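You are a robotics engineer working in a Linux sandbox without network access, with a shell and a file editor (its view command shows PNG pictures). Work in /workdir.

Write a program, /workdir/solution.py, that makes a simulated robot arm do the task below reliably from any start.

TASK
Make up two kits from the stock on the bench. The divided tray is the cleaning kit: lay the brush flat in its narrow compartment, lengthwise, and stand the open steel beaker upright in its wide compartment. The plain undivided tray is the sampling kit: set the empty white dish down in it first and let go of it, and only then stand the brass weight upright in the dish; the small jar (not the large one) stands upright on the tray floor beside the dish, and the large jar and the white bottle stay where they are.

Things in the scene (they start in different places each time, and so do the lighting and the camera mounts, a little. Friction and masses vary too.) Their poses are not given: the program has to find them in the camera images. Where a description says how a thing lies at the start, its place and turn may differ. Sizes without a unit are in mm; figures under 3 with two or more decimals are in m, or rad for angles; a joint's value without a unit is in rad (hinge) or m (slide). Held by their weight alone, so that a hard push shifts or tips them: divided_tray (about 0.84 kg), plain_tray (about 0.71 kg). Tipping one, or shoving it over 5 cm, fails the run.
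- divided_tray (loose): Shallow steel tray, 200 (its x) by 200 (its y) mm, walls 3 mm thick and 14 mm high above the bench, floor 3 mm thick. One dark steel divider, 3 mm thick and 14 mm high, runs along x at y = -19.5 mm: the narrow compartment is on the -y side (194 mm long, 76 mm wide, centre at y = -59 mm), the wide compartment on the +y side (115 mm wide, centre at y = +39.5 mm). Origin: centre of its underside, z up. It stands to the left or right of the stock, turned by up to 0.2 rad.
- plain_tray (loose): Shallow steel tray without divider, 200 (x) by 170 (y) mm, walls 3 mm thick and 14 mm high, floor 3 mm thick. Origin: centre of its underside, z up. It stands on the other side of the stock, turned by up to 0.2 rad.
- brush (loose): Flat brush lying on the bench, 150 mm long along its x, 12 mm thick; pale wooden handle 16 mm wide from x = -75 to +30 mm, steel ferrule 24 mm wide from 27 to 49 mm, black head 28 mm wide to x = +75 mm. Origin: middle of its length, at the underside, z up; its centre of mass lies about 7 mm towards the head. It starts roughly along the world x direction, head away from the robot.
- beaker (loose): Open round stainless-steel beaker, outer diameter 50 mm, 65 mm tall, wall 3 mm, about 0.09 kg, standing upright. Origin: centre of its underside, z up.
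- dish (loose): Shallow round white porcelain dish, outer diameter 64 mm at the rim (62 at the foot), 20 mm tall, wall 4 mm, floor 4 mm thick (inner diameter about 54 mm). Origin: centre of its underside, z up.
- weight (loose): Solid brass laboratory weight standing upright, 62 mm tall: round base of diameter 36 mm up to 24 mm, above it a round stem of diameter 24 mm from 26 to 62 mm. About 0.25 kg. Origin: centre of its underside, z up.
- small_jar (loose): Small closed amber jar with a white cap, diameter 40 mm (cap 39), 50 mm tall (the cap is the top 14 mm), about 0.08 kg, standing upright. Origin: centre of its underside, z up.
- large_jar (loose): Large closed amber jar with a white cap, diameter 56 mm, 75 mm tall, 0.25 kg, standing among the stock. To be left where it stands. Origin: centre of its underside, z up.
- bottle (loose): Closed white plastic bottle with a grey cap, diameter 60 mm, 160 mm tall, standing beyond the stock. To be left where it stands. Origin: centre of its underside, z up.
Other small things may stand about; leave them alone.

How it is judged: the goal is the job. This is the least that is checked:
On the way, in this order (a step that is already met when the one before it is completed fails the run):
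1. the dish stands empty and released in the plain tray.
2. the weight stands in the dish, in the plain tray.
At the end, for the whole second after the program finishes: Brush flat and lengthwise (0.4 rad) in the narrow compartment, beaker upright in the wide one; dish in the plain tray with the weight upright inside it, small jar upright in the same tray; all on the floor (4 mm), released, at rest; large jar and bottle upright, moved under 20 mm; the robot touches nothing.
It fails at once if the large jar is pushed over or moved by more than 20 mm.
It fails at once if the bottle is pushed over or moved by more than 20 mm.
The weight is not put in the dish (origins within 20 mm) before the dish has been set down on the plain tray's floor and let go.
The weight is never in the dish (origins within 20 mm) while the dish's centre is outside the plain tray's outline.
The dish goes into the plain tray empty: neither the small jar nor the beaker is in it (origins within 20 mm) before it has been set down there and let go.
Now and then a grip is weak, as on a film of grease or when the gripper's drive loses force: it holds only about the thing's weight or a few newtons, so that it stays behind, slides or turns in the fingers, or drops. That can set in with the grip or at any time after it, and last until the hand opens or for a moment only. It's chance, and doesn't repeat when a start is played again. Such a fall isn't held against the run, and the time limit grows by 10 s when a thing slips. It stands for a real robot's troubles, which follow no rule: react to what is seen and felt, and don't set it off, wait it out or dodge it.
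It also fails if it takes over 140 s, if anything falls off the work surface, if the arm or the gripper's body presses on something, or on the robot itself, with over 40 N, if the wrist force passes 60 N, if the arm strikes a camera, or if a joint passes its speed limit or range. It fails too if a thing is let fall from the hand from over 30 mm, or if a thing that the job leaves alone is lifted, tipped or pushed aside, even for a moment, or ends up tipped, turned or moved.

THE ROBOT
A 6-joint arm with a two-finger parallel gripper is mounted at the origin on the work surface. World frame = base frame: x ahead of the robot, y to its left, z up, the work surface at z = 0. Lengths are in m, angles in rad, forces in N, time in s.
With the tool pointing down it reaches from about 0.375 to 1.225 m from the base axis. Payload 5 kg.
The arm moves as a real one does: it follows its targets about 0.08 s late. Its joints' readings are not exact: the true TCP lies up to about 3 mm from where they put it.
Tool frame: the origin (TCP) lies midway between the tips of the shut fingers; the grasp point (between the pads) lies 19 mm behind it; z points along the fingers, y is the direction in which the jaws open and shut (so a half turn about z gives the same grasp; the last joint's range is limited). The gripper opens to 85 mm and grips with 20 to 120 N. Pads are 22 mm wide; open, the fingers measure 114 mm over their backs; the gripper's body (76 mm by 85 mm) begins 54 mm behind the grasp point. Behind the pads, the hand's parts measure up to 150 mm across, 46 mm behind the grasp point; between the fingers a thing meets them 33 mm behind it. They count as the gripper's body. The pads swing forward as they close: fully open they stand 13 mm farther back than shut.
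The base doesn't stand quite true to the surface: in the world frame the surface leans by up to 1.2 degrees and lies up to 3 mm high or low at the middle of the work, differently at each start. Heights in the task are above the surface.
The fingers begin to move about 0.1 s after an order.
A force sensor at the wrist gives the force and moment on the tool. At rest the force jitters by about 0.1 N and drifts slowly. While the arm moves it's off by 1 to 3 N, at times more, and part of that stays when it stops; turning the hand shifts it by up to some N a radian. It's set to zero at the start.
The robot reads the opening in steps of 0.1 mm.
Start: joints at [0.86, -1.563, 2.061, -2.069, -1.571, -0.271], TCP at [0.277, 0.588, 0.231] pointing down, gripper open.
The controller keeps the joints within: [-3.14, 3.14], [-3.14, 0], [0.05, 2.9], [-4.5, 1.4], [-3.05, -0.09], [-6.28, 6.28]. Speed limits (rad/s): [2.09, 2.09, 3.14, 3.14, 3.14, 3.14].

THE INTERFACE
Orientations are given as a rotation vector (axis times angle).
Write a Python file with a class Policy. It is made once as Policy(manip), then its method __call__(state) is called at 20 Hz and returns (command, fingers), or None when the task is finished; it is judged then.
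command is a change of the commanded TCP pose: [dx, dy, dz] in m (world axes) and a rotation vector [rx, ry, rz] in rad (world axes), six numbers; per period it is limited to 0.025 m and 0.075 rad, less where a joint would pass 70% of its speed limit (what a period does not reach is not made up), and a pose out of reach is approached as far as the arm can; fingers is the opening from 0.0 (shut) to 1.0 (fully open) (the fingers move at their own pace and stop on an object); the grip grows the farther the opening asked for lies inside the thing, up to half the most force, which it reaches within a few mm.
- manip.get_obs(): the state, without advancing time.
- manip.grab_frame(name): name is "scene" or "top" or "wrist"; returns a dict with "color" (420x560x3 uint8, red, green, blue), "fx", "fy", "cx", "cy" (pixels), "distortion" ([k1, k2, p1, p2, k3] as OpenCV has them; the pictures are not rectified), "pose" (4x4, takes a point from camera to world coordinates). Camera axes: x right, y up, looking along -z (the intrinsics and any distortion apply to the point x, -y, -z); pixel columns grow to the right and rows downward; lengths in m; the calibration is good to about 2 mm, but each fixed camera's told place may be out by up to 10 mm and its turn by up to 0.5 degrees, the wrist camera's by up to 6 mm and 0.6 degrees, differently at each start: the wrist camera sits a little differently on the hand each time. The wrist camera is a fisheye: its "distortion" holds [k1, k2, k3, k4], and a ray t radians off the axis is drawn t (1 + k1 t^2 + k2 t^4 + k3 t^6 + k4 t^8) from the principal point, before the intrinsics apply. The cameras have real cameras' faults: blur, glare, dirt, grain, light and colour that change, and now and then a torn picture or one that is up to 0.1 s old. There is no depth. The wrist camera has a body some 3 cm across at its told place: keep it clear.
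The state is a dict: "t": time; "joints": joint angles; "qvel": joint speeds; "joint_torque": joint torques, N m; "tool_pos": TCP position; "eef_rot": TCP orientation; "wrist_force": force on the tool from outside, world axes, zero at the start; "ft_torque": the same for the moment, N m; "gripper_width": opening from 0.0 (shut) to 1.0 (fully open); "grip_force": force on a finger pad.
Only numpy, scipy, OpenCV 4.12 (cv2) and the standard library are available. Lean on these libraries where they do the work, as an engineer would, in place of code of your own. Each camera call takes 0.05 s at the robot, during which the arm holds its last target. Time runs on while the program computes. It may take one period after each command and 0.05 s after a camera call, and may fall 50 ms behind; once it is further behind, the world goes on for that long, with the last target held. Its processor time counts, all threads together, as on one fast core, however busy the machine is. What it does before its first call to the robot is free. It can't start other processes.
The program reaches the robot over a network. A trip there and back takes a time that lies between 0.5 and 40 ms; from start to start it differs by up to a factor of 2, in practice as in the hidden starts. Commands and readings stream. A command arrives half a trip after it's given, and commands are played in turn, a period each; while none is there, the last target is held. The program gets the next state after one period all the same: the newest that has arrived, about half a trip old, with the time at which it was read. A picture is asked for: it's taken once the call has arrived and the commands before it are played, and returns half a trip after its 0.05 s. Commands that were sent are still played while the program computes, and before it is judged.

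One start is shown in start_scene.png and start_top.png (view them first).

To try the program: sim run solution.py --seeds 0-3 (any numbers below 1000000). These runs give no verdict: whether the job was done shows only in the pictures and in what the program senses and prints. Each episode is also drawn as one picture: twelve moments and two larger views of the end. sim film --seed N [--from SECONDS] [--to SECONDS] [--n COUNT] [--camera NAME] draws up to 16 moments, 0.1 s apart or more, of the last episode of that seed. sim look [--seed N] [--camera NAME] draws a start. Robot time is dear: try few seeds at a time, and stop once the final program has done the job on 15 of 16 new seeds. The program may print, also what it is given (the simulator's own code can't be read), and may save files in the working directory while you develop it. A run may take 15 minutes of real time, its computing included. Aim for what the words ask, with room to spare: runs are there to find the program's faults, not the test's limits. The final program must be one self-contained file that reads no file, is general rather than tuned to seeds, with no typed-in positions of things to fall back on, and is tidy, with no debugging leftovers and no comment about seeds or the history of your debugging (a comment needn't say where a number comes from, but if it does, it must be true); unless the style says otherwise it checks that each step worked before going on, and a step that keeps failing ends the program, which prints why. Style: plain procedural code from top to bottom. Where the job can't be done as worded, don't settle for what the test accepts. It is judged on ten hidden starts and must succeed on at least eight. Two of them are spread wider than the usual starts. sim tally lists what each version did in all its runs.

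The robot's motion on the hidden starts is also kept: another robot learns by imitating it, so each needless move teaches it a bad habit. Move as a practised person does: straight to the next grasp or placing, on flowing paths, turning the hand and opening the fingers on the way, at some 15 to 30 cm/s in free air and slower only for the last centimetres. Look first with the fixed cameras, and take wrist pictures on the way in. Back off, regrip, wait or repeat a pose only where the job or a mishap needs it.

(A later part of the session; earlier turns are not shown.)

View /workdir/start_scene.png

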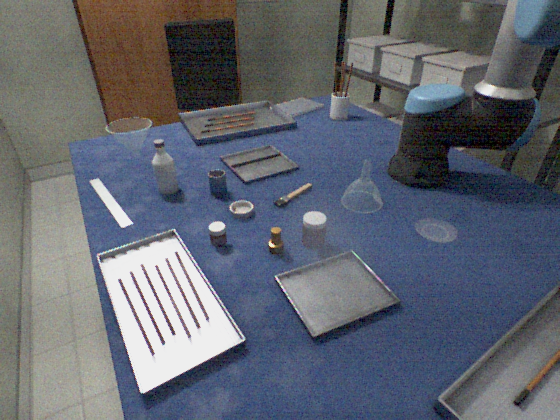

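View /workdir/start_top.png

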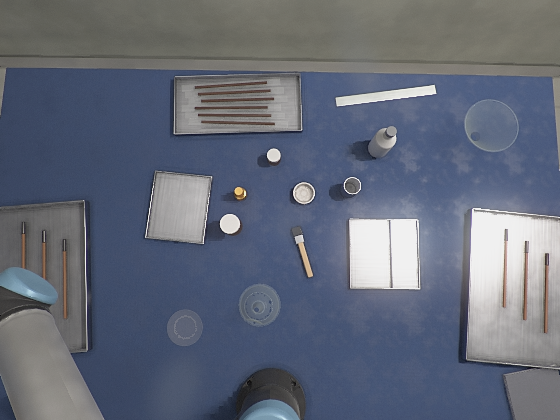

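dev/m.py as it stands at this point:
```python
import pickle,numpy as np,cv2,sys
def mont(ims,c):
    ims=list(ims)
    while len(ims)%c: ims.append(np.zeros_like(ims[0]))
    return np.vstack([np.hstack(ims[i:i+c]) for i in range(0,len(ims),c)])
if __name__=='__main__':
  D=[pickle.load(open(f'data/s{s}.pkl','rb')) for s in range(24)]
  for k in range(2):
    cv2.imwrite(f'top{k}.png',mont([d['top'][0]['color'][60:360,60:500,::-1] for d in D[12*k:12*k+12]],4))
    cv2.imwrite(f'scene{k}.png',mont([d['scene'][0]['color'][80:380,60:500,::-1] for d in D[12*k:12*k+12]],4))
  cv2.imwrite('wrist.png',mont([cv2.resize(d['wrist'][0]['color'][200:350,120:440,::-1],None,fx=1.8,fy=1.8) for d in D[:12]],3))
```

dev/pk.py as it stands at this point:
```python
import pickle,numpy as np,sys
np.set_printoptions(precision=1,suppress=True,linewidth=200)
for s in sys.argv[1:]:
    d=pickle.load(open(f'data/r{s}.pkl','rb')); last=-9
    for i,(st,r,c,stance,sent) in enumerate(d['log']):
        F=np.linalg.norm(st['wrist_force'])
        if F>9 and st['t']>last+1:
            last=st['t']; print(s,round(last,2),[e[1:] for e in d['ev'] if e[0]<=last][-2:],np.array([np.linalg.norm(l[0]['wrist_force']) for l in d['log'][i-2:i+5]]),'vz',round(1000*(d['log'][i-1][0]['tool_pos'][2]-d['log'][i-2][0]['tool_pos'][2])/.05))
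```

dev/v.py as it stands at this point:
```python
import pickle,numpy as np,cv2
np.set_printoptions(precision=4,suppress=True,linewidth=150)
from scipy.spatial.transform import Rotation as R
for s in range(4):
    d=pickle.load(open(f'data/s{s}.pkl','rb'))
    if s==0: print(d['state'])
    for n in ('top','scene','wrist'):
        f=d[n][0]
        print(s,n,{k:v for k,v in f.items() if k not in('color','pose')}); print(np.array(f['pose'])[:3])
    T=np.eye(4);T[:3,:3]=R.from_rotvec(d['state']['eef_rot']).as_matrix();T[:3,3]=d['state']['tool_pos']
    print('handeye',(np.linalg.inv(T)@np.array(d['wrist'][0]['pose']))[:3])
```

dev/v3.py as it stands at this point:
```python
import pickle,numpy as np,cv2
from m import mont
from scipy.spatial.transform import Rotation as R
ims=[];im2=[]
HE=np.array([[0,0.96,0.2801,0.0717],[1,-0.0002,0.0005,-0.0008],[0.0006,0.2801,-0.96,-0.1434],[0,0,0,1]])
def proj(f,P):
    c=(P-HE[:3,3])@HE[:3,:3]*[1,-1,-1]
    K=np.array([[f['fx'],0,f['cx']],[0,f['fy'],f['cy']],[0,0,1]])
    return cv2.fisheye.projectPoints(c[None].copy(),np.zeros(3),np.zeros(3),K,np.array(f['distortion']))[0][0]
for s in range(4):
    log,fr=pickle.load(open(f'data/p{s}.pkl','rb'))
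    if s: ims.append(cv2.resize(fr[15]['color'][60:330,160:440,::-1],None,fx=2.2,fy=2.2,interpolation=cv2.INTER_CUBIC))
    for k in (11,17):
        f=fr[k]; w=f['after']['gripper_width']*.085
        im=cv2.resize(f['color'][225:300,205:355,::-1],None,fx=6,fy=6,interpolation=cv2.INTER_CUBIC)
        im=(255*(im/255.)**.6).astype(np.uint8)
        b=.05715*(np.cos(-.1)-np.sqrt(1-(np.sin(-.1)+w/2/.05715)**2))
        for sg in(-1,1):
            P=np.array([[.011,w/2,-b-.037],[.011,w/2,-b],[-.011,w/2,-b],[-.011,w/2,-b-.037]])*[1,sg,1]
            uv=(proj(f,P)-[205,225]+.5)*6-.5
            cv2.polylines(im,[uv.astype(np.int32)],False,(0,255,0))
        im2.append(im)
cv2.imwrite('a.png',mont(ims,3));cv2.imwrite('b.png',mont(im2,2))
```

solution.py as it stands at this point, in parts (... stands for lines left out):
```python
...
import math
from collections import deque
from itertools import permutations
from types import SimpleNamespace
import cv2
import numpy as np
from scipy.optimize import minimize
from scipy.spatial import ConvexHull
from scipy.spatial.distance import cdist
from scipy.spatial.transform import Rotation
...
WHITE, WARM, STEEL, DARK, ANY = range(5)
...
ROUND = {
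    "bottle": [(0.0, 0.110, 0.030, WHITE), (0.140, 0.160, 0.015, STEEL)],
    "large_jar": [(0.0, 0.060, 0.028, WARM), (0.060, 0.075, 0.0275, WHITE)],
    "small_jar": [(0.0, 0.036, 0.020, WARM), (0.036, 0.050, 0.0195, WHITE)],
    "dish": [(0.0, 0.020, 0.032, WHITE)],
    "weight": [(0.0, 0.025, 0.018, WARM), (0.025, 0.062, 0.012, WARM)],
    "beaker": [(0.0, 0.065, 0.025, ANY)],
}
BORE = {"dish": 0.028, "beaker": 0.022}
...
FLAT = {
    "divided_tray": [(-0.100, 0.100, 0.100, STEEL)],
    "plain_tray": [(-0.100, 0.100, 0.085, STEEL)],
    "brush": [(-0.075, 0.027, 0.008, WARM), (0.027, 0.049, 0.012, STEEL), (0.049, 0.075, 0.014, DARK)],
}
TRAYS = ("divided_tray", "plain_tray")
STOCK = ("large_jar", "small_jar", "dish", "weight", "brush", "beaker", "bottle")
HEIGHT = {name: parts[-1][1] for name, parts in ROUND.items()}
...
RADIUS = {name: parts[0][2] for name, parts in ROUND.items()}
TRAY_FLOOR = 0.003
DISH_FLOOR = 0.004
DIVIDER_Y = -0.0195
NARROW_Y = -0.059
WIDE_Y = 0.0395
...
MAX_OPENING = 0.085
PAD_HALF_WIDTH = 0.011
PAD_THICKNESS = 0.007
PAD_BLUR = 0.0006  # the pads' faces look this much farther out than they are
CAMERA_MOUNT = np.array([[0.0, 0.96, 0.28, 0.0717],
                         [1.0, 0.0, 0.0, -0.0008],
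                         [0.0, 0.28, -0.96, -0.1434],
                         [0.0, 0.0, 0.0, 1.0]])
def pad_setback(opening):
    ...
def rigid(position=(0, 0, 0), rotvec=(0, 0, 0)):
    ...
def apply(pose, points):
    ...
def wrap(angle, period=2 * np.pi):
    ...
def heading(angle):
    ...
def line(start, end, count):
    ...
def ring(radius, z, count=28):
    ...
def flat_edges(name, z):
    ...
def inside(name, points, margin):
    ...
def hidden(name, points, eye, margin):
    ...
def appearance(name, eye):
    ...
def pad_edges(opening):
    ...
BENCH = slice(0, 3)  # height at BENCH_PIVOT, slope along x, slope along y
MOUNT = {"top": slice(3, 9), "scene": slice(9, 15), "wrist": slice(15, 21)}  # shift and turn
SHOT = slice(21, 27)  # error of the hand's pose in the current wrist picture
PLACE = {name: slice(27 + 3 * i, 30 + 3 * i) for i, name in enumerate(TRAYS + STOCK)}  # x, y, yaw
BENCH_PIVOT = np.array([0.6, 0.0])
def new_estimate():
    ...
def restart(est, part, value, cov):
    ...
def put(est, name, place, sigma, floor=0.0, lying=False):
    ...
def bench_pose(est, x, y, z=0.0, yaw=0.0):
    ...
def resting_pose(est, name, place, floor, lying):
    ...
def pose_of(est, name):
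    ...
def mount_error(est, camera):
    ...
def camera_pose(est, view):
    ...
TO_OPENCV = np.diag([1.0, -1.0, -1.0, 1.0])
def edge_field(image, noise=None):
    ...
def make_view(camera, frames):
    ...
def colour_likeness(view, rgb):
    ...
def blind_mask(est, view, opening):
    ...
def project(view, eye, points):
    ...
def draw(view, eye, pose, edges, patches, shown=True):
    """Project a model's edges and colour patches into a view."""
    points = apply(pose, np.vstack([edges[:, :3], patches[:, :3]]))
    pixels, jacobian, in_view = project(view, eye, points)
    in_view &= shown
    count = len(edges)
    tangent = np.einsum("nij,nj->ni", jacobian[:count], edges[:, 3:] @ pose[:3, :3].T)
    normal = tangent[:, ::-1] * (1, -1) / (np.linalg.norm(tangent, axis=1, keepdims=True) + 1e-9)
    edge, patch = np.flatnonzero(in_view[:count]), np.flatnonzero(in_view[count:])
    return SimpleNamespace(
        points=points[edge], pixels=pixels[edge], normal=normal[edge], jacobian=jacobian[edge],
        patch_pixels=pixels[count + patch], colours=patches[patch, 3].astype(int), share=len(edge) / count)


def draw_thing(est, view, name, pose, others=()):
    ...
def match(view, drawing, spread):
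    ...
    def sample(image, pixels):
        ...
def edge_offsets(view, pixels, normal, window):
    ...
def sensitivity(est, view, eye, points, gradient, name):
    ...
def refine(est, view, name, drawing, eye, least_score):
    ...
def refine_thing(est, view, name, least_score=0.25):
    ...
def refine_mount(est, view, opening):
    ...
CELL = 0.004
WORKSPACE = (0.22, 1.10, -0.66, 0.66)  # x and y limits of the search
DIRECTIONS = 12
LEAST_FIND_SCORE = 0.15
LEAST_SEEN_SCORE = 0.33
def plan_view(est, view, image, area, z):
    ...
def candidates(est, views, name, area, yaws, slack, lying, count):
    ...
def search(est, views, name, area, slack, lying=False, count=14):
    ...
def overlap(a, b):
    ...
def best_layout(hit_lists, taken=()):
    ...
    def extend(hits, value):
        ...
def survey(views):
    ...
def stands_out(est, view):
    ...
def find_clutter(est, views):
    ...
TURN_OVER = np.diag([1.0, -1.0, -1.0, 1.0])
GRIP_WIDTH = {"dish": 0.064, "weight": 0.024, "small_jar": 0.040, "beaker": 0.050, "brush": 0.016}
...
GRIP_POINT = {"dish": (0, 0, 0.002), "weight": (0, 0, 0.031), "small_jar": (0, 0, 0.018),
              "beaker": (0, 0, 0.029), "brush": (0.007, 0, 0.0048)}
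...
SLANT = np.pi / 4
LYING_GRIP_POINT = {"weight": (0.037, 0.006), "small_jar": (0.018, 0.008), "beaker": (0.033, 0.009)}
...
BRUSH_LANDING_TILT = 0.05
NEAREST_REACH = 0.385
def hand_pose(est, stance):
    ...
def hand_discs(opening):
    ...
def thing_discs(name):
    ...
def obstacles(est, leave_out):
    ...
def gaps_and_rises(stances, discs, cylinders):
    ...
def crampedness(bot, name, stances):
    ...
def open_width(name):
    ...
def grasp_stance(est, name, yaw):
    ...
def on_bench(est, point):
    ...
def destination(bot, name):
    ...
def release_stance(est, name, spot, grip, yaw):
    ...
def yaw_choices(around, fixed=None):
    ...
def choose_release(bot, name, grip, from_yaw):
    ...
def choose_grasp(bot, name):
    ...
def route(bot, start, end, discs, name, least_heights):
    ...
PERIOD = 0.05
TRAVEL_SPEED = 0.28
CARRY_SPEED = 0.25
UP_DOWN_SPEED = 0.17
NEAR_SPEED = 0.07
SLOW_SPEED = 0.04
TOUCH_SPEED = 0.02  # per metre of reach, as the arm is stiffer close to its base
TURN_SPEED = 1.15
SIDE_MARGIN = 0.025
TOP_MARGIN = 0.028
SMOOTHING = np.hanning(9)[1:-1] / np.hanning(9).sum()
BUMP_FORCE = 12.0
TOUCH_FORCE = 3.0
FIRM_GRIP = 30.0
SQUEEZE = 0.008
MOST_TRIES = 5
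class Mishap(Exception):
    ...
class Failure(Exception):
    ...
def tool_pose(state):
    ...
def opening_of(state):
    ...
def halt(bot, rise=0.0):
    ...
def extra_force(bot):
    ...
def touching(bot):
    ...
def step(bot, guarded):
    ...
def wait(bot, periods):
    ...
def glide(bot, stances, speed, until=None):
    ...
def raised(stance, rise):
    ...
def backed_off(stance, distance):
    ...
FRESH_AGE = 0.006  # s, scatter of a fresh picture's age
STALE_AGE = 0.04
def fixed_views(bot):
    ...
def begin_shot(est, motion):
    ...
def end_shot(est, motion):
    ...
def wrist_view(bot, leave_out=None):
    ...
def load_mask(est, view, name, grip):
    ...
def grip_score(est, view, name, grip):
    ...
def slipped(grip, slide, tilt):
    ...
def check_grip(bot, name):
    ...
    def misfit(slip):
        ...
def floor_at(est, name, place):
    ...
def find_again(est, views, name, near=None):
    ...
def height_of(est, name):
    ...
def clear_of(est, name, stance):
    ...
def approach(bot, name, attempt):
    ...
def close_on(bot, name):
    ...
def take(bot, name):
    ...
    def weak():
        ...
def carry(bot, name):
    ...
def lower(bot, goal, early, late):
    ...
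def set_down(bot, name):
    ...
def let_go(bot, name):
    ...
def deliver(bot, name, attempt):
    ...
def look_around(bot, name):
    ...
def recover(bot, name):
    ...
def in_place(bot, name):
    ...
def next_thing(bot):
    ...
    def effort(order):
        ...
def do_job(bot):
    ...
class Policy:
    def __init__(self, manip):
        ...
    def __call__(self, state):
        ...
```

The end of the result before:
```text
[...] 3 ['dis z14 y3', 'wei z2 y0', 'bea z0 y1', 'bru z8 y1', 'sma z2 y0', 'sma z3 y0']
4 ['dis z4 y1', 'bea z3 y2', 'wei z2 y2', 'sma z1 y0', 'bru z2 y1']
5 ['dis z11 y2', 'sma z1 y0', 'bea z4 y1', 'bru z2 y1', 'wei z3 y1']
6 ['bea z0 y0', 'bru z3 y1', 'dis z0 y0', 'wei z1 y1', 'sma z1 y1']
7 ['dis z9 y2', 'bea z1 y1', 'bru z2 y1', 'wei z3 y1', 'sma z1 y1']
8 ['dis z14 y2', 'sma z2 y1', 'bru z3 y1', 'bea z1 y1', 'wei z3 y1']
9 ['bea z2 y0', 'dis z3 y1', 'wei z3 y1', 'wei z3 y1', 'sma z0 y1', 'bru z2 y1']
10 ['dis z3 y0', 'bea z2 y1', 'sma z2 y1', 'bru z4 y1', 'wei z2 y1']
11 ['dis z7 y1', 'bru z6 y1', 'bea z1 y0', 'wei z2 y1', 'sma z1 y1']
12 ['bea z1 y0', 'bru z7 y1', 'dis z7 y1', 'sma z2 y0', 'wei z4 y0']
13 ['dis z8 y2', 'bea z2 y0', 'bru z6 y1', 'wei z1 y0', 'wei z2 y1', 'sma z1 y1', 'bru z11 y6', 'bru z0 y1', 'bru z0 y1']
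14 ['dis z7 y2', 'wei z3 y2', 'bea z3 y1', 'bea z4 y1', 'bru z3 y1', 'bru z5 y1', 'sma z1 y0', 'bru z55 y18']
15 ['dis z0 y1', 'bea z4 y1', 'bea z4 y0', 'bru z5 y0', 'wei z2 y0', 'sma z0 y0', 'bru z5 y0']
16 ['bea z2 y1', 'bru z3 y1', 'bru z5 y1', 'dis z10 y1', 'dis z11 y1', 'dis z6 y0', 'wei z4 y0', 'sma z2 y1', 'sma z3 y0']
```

```bash
cd /workdir/dev; cat > pz.py <<'E'
import sys;sys.path.insert(0,'..')
import pickle,numpy as np,cv2
import solution as V
from m import mont
np.set_printoptions(precision=2,suppress=True,linewidth=200)
V.PAD_BLUR=0
err={2:5,3:1.4,4:4,5:1.2,6:3.5,7:2.5,8:0,11:7}
ims=[]
for s in err:
    d=pickle.load(open(f'data/r{s}.pkl','rb'))
    fr=[(f[2],vs['opening']) for f,vs in zip([f for f in d['frames'] if f[0]=='wrist'],d['vs']) if vs['grip'] is None and vs['opening']>.076]
    out=[]
    for lin in (0,1):
        est=V.new_estimate(); res=[]
        for f,w in fr:
            v=V.make_view('wrist',[f])
            if lin: v.image=(255*(v.image/255)**2.2).astype(np.float32); v.noise=.5
            V.refine_mount(est,v,w)
            dr=V.draw(v,V.CAMERA_MOUNT@V.mount_error(est,'wrist'),np.eye(4),V.pad_edges(w),np.zeros((0,4)))
            o,c=V.edge_offsets(v,dr.pixels,dr.normal,1.3)
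            r=o*np.sign(dr.normal[:,0]*np.repeat([-1,1],29)); r[20:25]=o[20:25]*np.sign(dr.normal[20:25,1]); r[49:54]=o[49:54]*np.sign(dr.normal[49:54,1])
            res.append(r)
        r=np.median(res,0).reshape(2,29).mean(0)
        out.append((round(est.x[17]*1000,1),np.array([r[:10].mean(),r[10:20].mean(),r[20:25].mean(),r[25:].mean()])))
    print(s,err[s],len(fr),out)
    f,w=fr[2];v=V.make_view('wrist',[f]);dr=V.draw(v,V.CAMERA_MOUNT@V.mount_error(est,'wrist'),np.eye(4),V.pad_edges(w),np.zeros((0,4)))
    im=cv2.resize(f['color'][225:300,205:355,::-1],None,fx=6,fy=6,interpolation=cv2.INTER_CUBIC)
    for p in dr.pixels: cv2.circle(im,tuple(((p-[205,225]+.5)*6).astype(int)),2,(0,255,0),-1)
    ims.append(im)
cv2.imwrite('a.png',mont(ims,2))
E
python3 pz.py
```

View /workdir/dev/a.png

```text
2 5 6 [(np.float64(-1.6), array([-0.51,  0.04,  0.82, -0.53])), (np.float64(-1.2), array([-0.61, -0.17,  0.82, -0.5 ]))]
3 1.4 6 [(np.float64(-3.8), array([ 0.49,  0.48,  1.74, -0.39])), (np.float64(-3.2), array([ 0.39,  0.23,  1.56, -0.33]))]
4 4 6 [(np.float64(0.1), array([-0.4 ,  0.26,  0.6 , -0.31])), (np.float64(0.6), array([-0.56, -0.12,  0.69, -0.27]))]
5 1.2 6 [(np.float64(-1.9), array([-0.37,  0.24,  0.68, -0.34])), (np.float64(-1.6), array([-0.57, -0.01,  0.82, -0.39]))]
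6 3.5 6 [(np.float64(-6.7), array([0.09, 0.86, 0.31, 0.19])), (np.float64(-1.5), array([ 0.96, -0.03,  0.16,  0.03]))]
7 2.5 7 [(np.float64(-4.1), array([-0.14,  0.33,  0.97, -0.5 ])), (np.float64(-3.6), array([-0.25,  0.04,  1.1 , -0.28]))]
8 0 6 [(np.float64(-4.0), array([-0.03,  0.36,  1.38, -0.61])), (np.float64(-3.7), array([-0.24,  0.08,  1.25, -0.44]))]
11 7 8 [(np.float64(-0.8), array([-0.57,  0.1 ,  0.81, -0.56])), (np.float64(-0.2), array([-0.71, -0.14,  0.84, -0.38]))]
```

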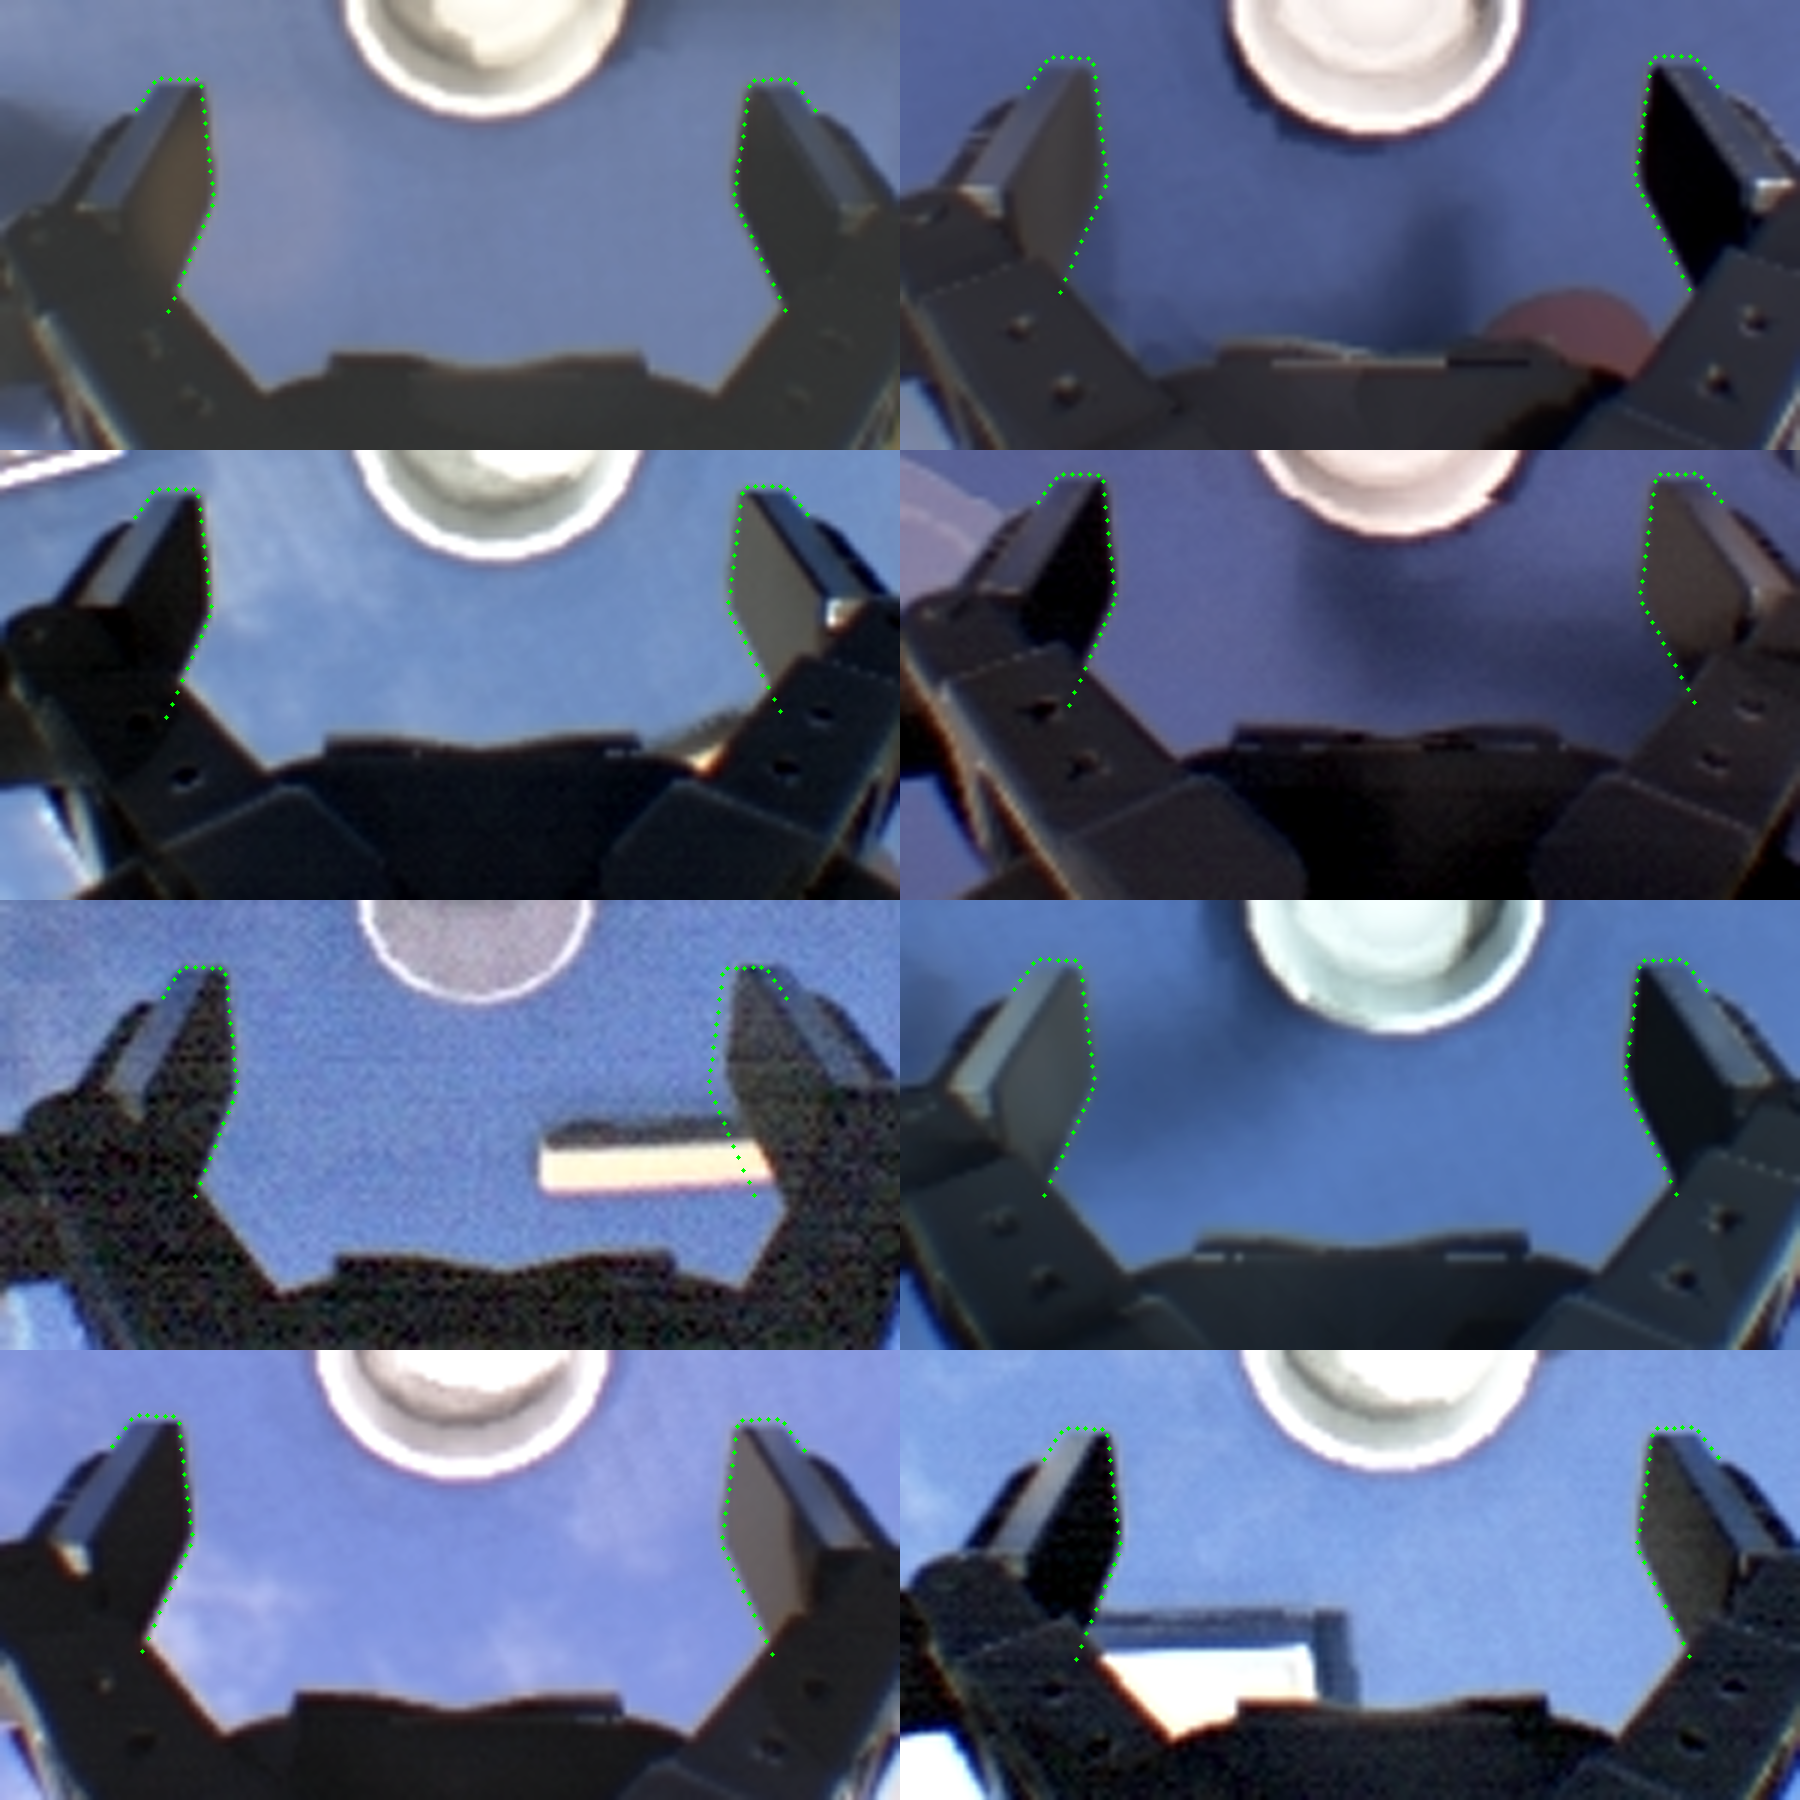

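```bash
cd /workdir/dev; cat > hm.py <<'E'
import sys;sys.path.insert(0,'..')
import pickle,numpy as np,cv2
import solution as V
d=pickle.load(open('data/p2.pkl','rb'))[1][11]; v=V.make_view('wrist',[d]); est=V.new_estimate()
for _ in range(3): V.refine_mount(est,v,.085)
im=cv2.resize(d['color'][225:365,270:440,::-1],None,fx=8,fy=8,interpolation=cv2.INTER_CUBIC); im=(255*(im/255.)**.6).astype(np.uint8)
for x in range(270,440,10): cv2.putText(im,str(x),((x-270)*8,12),0,.4,(0,255,255)); im[::40,(x-270)*8+4]=(0,255,255)
for y in range(230,365,10): cv2.putText(im,str(y),(0,(y-225)*8+8),0,.4,(0,255,255))
cv2.imwrite('a.png',im); print(est.x[15:21])
E
python3 hm.py
```

View /workdir/dev/a.png

```text
[-3.14470785e-03  3.84063003e-03 -7.97185452e-04  2.52354536e-03
  9.68514902e-05  1.20345599e-02]
```

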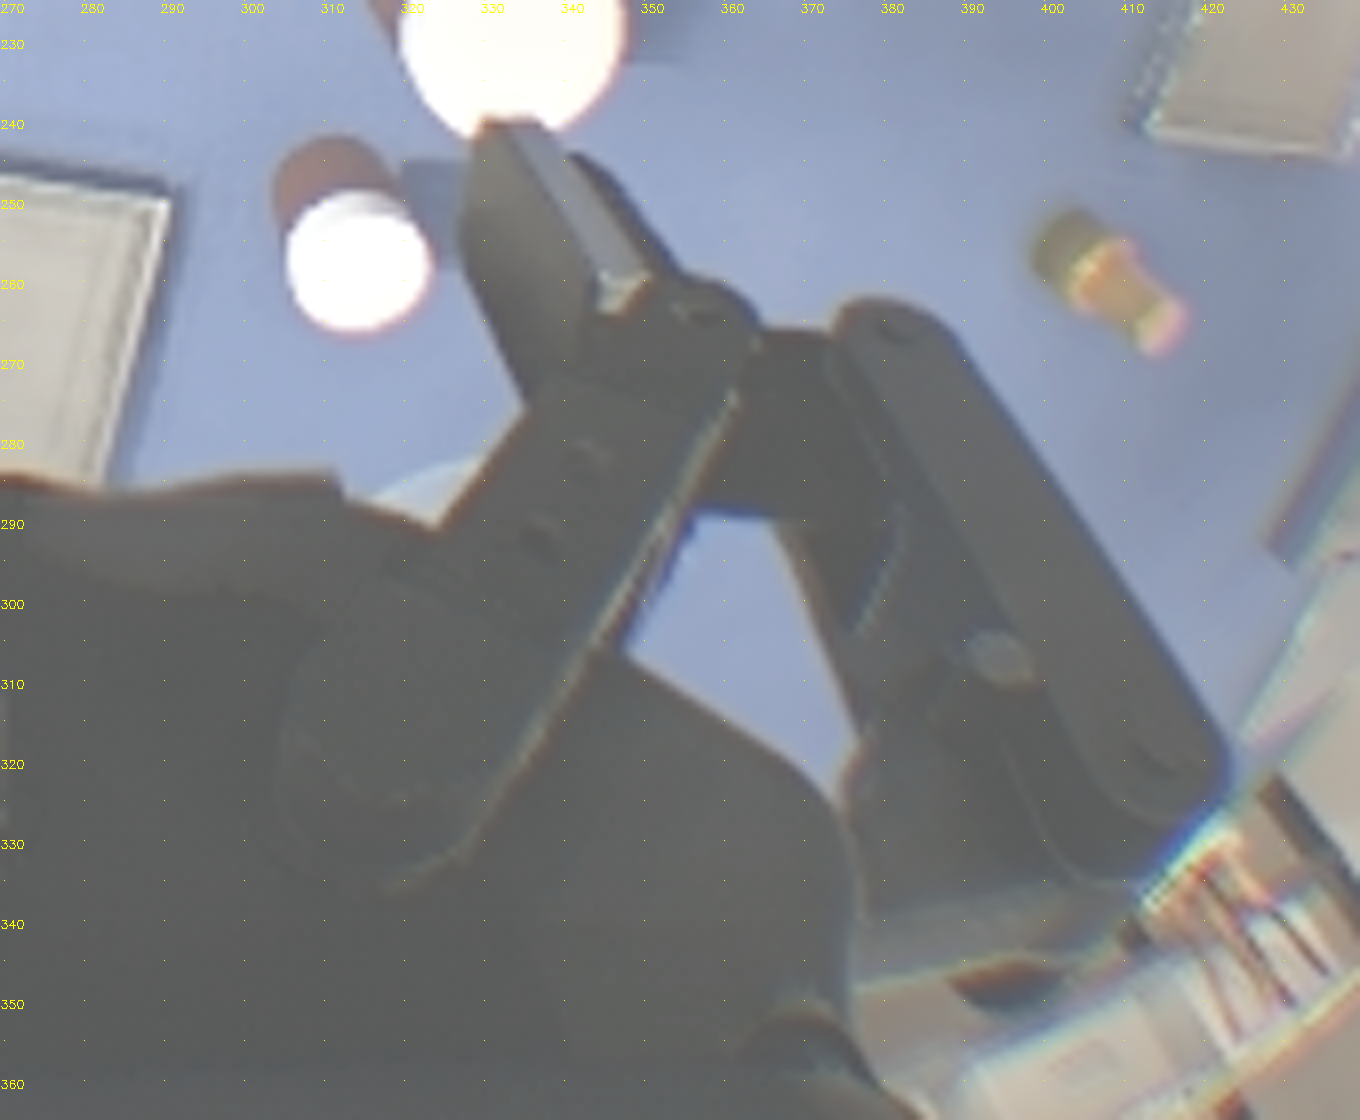

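```bash
cd /workdir/dev; cat > hb.py <<'E'
import sys;sys.path.insert(0,'..')
import pickle,numpy as np,cv2,os
import solution as V
from scipy.optimize import least_squares
from m import mont
np.set_printoptions(precision=1,suppress=True,linewidth=200)
V.PAD_BLUR=0.0003
ref=pickle.load(open('data/p2.pkl','rb'))[1][11]; v0=V.make_view('wrist',[ref])
eye=V.CAMERA_MOUNT@V.rigid((-2.6e-3,3.7e-3,0e-3),(6e-3,1e-3,5e-3))
def bp(u,w,x):
    n=cv2.fisheye.undistortPoints(np.array([[[u,w]]],float),v0.matrix,v0.distortion)[0,0]
    r=eye[:3,:3]@[n[0],-n[1],-1]; return eye[:3,3]+r*(x-eye[0,3])/r[0]
# dark side on a consistent hand of the direction (clockwise round the body in the picture)
S=[((-.011,.0425,-.033),(-.011,.0425,-.014),7),((-.010,.0425,-.013),(.010,.0425,-.013),9),(bp(330.5,239.5,.011),bp(336,239.5,.011),4),
(bp(346.5,246.5,.006),bp(353,256,.006),5),(bp(325.5,289,.0185),bp(333.5,278,.0185),6),(bp(299,283.5,.012),bp(309,283.5,.012),5),
(bp(391,271,.0135),bp(419,312,.0135),12),(bp(375,311,-.0135),bp(368,293,-.0135),6),(bp(366,265.8,.006),bp(372,266,.006),3),(bp(351,308.5,.02),bp(367,318.3,.02),5)]
E0=np.array([[s[0],s[1]] for s in S]); cnt=[s[2] for s in S]
def edges(E):
    return np.vstack([V.line(a,b,n) for (a,b),n in zip(E,cnt)]+[V.line(b*[1,-1,1],a*[1,-1,1],n) for (a,b),n in zip(E,cnt)])
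seeds=list(range(24)); views={}
for s in seeds:
    fr=pickle.load(open(f'data/s{s}.pkl','rb'))['wrist']
    if s<4: fr=fr+pickle.load(open(f'data/p{s}.pkl','rb'))[1][8:15:2]
    if os.path.exists(f'data/r{s}.pkl'):
        d=pickle.load(open(f'data/r{s}.pkl','rb'))
        fr=fr+[f[2] for f,vs in zip([f for f in d['frames'] if f[0]=='wrist'],d['vs']) if vs['opening']>.0848][1:5]
    views[s]=[V.make_view('wrist',[f]) for f in fr]
M=np.zeros((24,7)); E=E0.copy()
for s in seeds:
    est=V.new_estimate()
    for v in views[s]*2: V.refine_mount(est,v,.085)
    M[s,:6]=est.x[15:21]
def proj(E,m):
    ed=edges(E); e=V.CAMERA_MOUNT@V.rigid(m[:3],m[3:6]); px,J,_=V.project(v0,e,ed[:,:3]); t=np.einsum('nij,nj->ni',J,ed[:,3:]); n=t[:,::-1]*(1,-1)/np.linalg.norm(t,axis=1,keepdims=True); return px,n
sig=np.full(E0.shape,.003); sig[:2]=.0002; sig[2,:,0]=.0003
for it in range(6):
    obs=[]
    for s in seeds:
        px,n=proj(E,M[s]); O=[]
        for v in views[s]:
            o,c=V.edge_offsets(v,px,n,3 if it<3 else 1.5); O.append(np.where(c,o,np.nan))
        o=np.nan_to_num(np.nanmedian(O,0),nan=4); obs.append((px+o[:,None]*n,n))
    def f(p):
        E=p[:E0.size].reshape(E0.shape); M=p[E0.size:].reshape(24,7); r=[]
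        for s in seeds:
            px,_=proj(E,M[s]); q,n=obs[s]; e=(np.sum((px-q)*n,1)+M[s,6]*100)/.5; r.append(np.sign(e)*np.sqrt(2*np.log1p(e*e/2)))
        return np.concatenate(r+[((E-E0)/sig).ravel(),(M/[.0035,.0035,.0035,.005,.005,.005,.003]).ravel()])
    N=2*sum(cnt); sp=np.zeros((24*N+E0.size+168,E0.size+168),bool); sp[:24*N,:E0.size]=1
    for s in seeds: sp[s*N:(s+1)*N,E0.size+7*s:E0.size+7*s+7]=1
    sp[24*N:]=np.eye(E0.size+168)
    p=np.r_[E.ravel(),M.ravel()]
    from scipy.optimize._numdiff import approx_derivative,group_columns
    g=group_columns(sp)
    for k in range(3):
        J=approx_derivative(f,p,method='2-point',abs_step=1e-6,sparsity=(sp,g)).toarray(); r=f(p); dp=np.linalg.lstsq(J,-r,rcond=None)[0]
        a=1
        while (f(p+a*dp)**2).sum()>(r**2).sum() and a>.05: a/=2
        p=p+a*dp
    E=p[:E0.size].reshape(E0.shape); M=p[E0.size:].reshape(24,7); print(it,(f(p)**2).sum()/24/N)
err={2:5,3:1.4,4:4,5:1.2,6:3.5,7:2.5,8:0,11:7}
for s in seeds: print(s,M[s]*1000,len(views[s]),err.get(s,''))
print(M.mean(0)*1000,M.std(0)*1000); print(E.reshape(-1,6)*1000); print((E-E0).reshape(-1,6)*1000)
pickle.dump((E,cnt,M),open('hand.pkl','wb'))
ims=[]
for s in (2,3,4,6,8,11,15,21):
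    v=views[s][-1]; im=cv2.resize(v.image[225:335,130:440,::-1],None,fx=3,fy=3,interpolation=cv2.INTER_CUBIC); im=(255*(np.clip(im,0,255)/255.)**.6).astype(np.uint8)
    for p in proj(E,M[s])[0]: cv2.circle(im,tuple(((p-[130,225]+.5)*3).astype(int)),1,(0,255,0),-1)
    ims.append(im)
cv2.imwrite('a.png',mont(ims,2))
E
time python3 hb.py 2>&1 | grep -v -i warn
```

View /workdir/dev/a.png

```text
  o=np.nan_to_num(np.nanmedian(O,0),nan=4); obs.append((px+o[:,None]*n,n))
0 0.45238641174326216
1 0.3519061706192052
2 0.3959377362403666
3 0.3773491605194911
4 0.38464317682782057
5 0.3743276266570823
0 [-3.5  2.8 -2.2  1.  -0.  -8.9 -2.2] 7 
1 [ 1.9  1.6 -1.9  2.  -2.8 -3.2 -1. ] 8 
2 [-1.9  3.6  0.6 -0.9  5.5  3.3 -0.7] 8 5
3 [-2.  -0.1 -3.7 -1.2 -0.7 -3.  -1.9] 8 1.4
4 [-1.4 -2.6  1.7 -2.   1.1 -7.  -0.6] 4 4
5 [-2.8 -4.2 -0.7 -7.4  2.7  1.4 -0.5] 4 1.2
6 [-3.   0.5 -5.4  1.6  2.8 -5.9 -1.6] 4 3.5
7 [ 0.3 -0.4 -2.8  2.1  1.8 -3.5 -1.1] 5 2.5
8 [ 0.7  1.  -2.4  1.3  4.   4.9 -0.6] 4 0
9 [-3.1  0.9 -2.8 -7.1  6.8 -3.  -0.6] 4 
10 [ 1.6  2.2  2.  -2.3 -3.5 -4.8 -1.4] 4 
11 [-1.9  3.3  1.5 -0.  10.5  0.5 -1.4] 5 7
12 [-1.5 -1.4 -5.6 -0.6 -0.7 -0.5 -1.2] 4 
13 [-3.5  1.  -3.8 -4.4  7.9  0.2 -1.2] 5 
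14 [-3.1  2.6 -1.7 -3.4 -0.6 -2.8 -1.5] 5 
15 [ 2.6 -1.2 -5.5  5.1 -6.7  1.  -0.8] 5 
16 [-0.3  2.9 -3.3  3.6  4.   2.5 -0.8] 5 
17 [ -9.6  -3.    6.   21.1 -21.3  13.2  11. ] 1 
18 [-2.4  3.5 -4.2  1.2  3.4  3.6 -0.3] 1 
19 [ 0.6  1.6 -1.5 -6.2 -2.7  7.4 -1.1] 1 
20 [-1.8 -0.7 -3.8  3.8  0.7 -4.3 -0.2] 1 
21 [-0.7 -1.5 -3.5 -2.   8.3 -0.4 -0.9] 1 
22 [-1.6  1.8  0.7 -6.1  4.7 -4.3 -1.4] 1 
23 [-1.7  1.3 -5.5  4.7  5.9  3.4 -1.3] 1 
[-1.6  0.6 -2.   0.2  1.3 -0.4 -0.6] [2.4 2.1 2.8 5.6 6.2 4.8 2.4]
[[ -11.    42.5  -33.   -10.9   42.7  -14. ]
 [ -10.    42.6  -13.    10.    42.8  -13.1]
 [  10.9   43.   -18.1   11.    48.2  -17.8]
 [   7.4   54.7  -22.2    6.9   55.7  -38.5]
 [  22.1   21.   -86.3   19.9   26.6  -78.3]
 [  12.3    7.9  -75.6   11.    12.8  -74.2]
 [  11.9   72.1  -72.9   13.4   66.  -108.7]
 [  -9.    58.3  -80.6  -11.6   62.1  -62.8]
 [   7.6   60.9  -56.8    7.2   65.8  -57.8]
 [  15.3   29.9  -99.    14.7   35.2 -105.4]]
[[-0.  -0.   0.   0.1  0.2 -0. ]
 [-0.   0.1 -0.  -0.   0.3 -0.1]
 [-0.1  0.1 -1.6 -0.   0.  -1. ]
 [ 1.4 -2.9 -0.2  0.9 -1.2 -0. ]
 [ 3.6  1.9 -0.6  1.4  1.  -0.5]
 [ 0.3  0.4 -1.9 -1.  -0.4 -0.2]
 [-1.6  2.2 -0.5 -0.1  0.6  0.4]
 [ 4.5 -3.2  1.3  1.9 -2.3  0.8]
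 [ 1.6 -0.7 -3.4  1.2 -0.7 -3.2]
 [-4.7  3.2  1.9 -5.3  3.5  2.1]]

real	0m15.924s
user	0m22.759s
sys	0m0.511s
```

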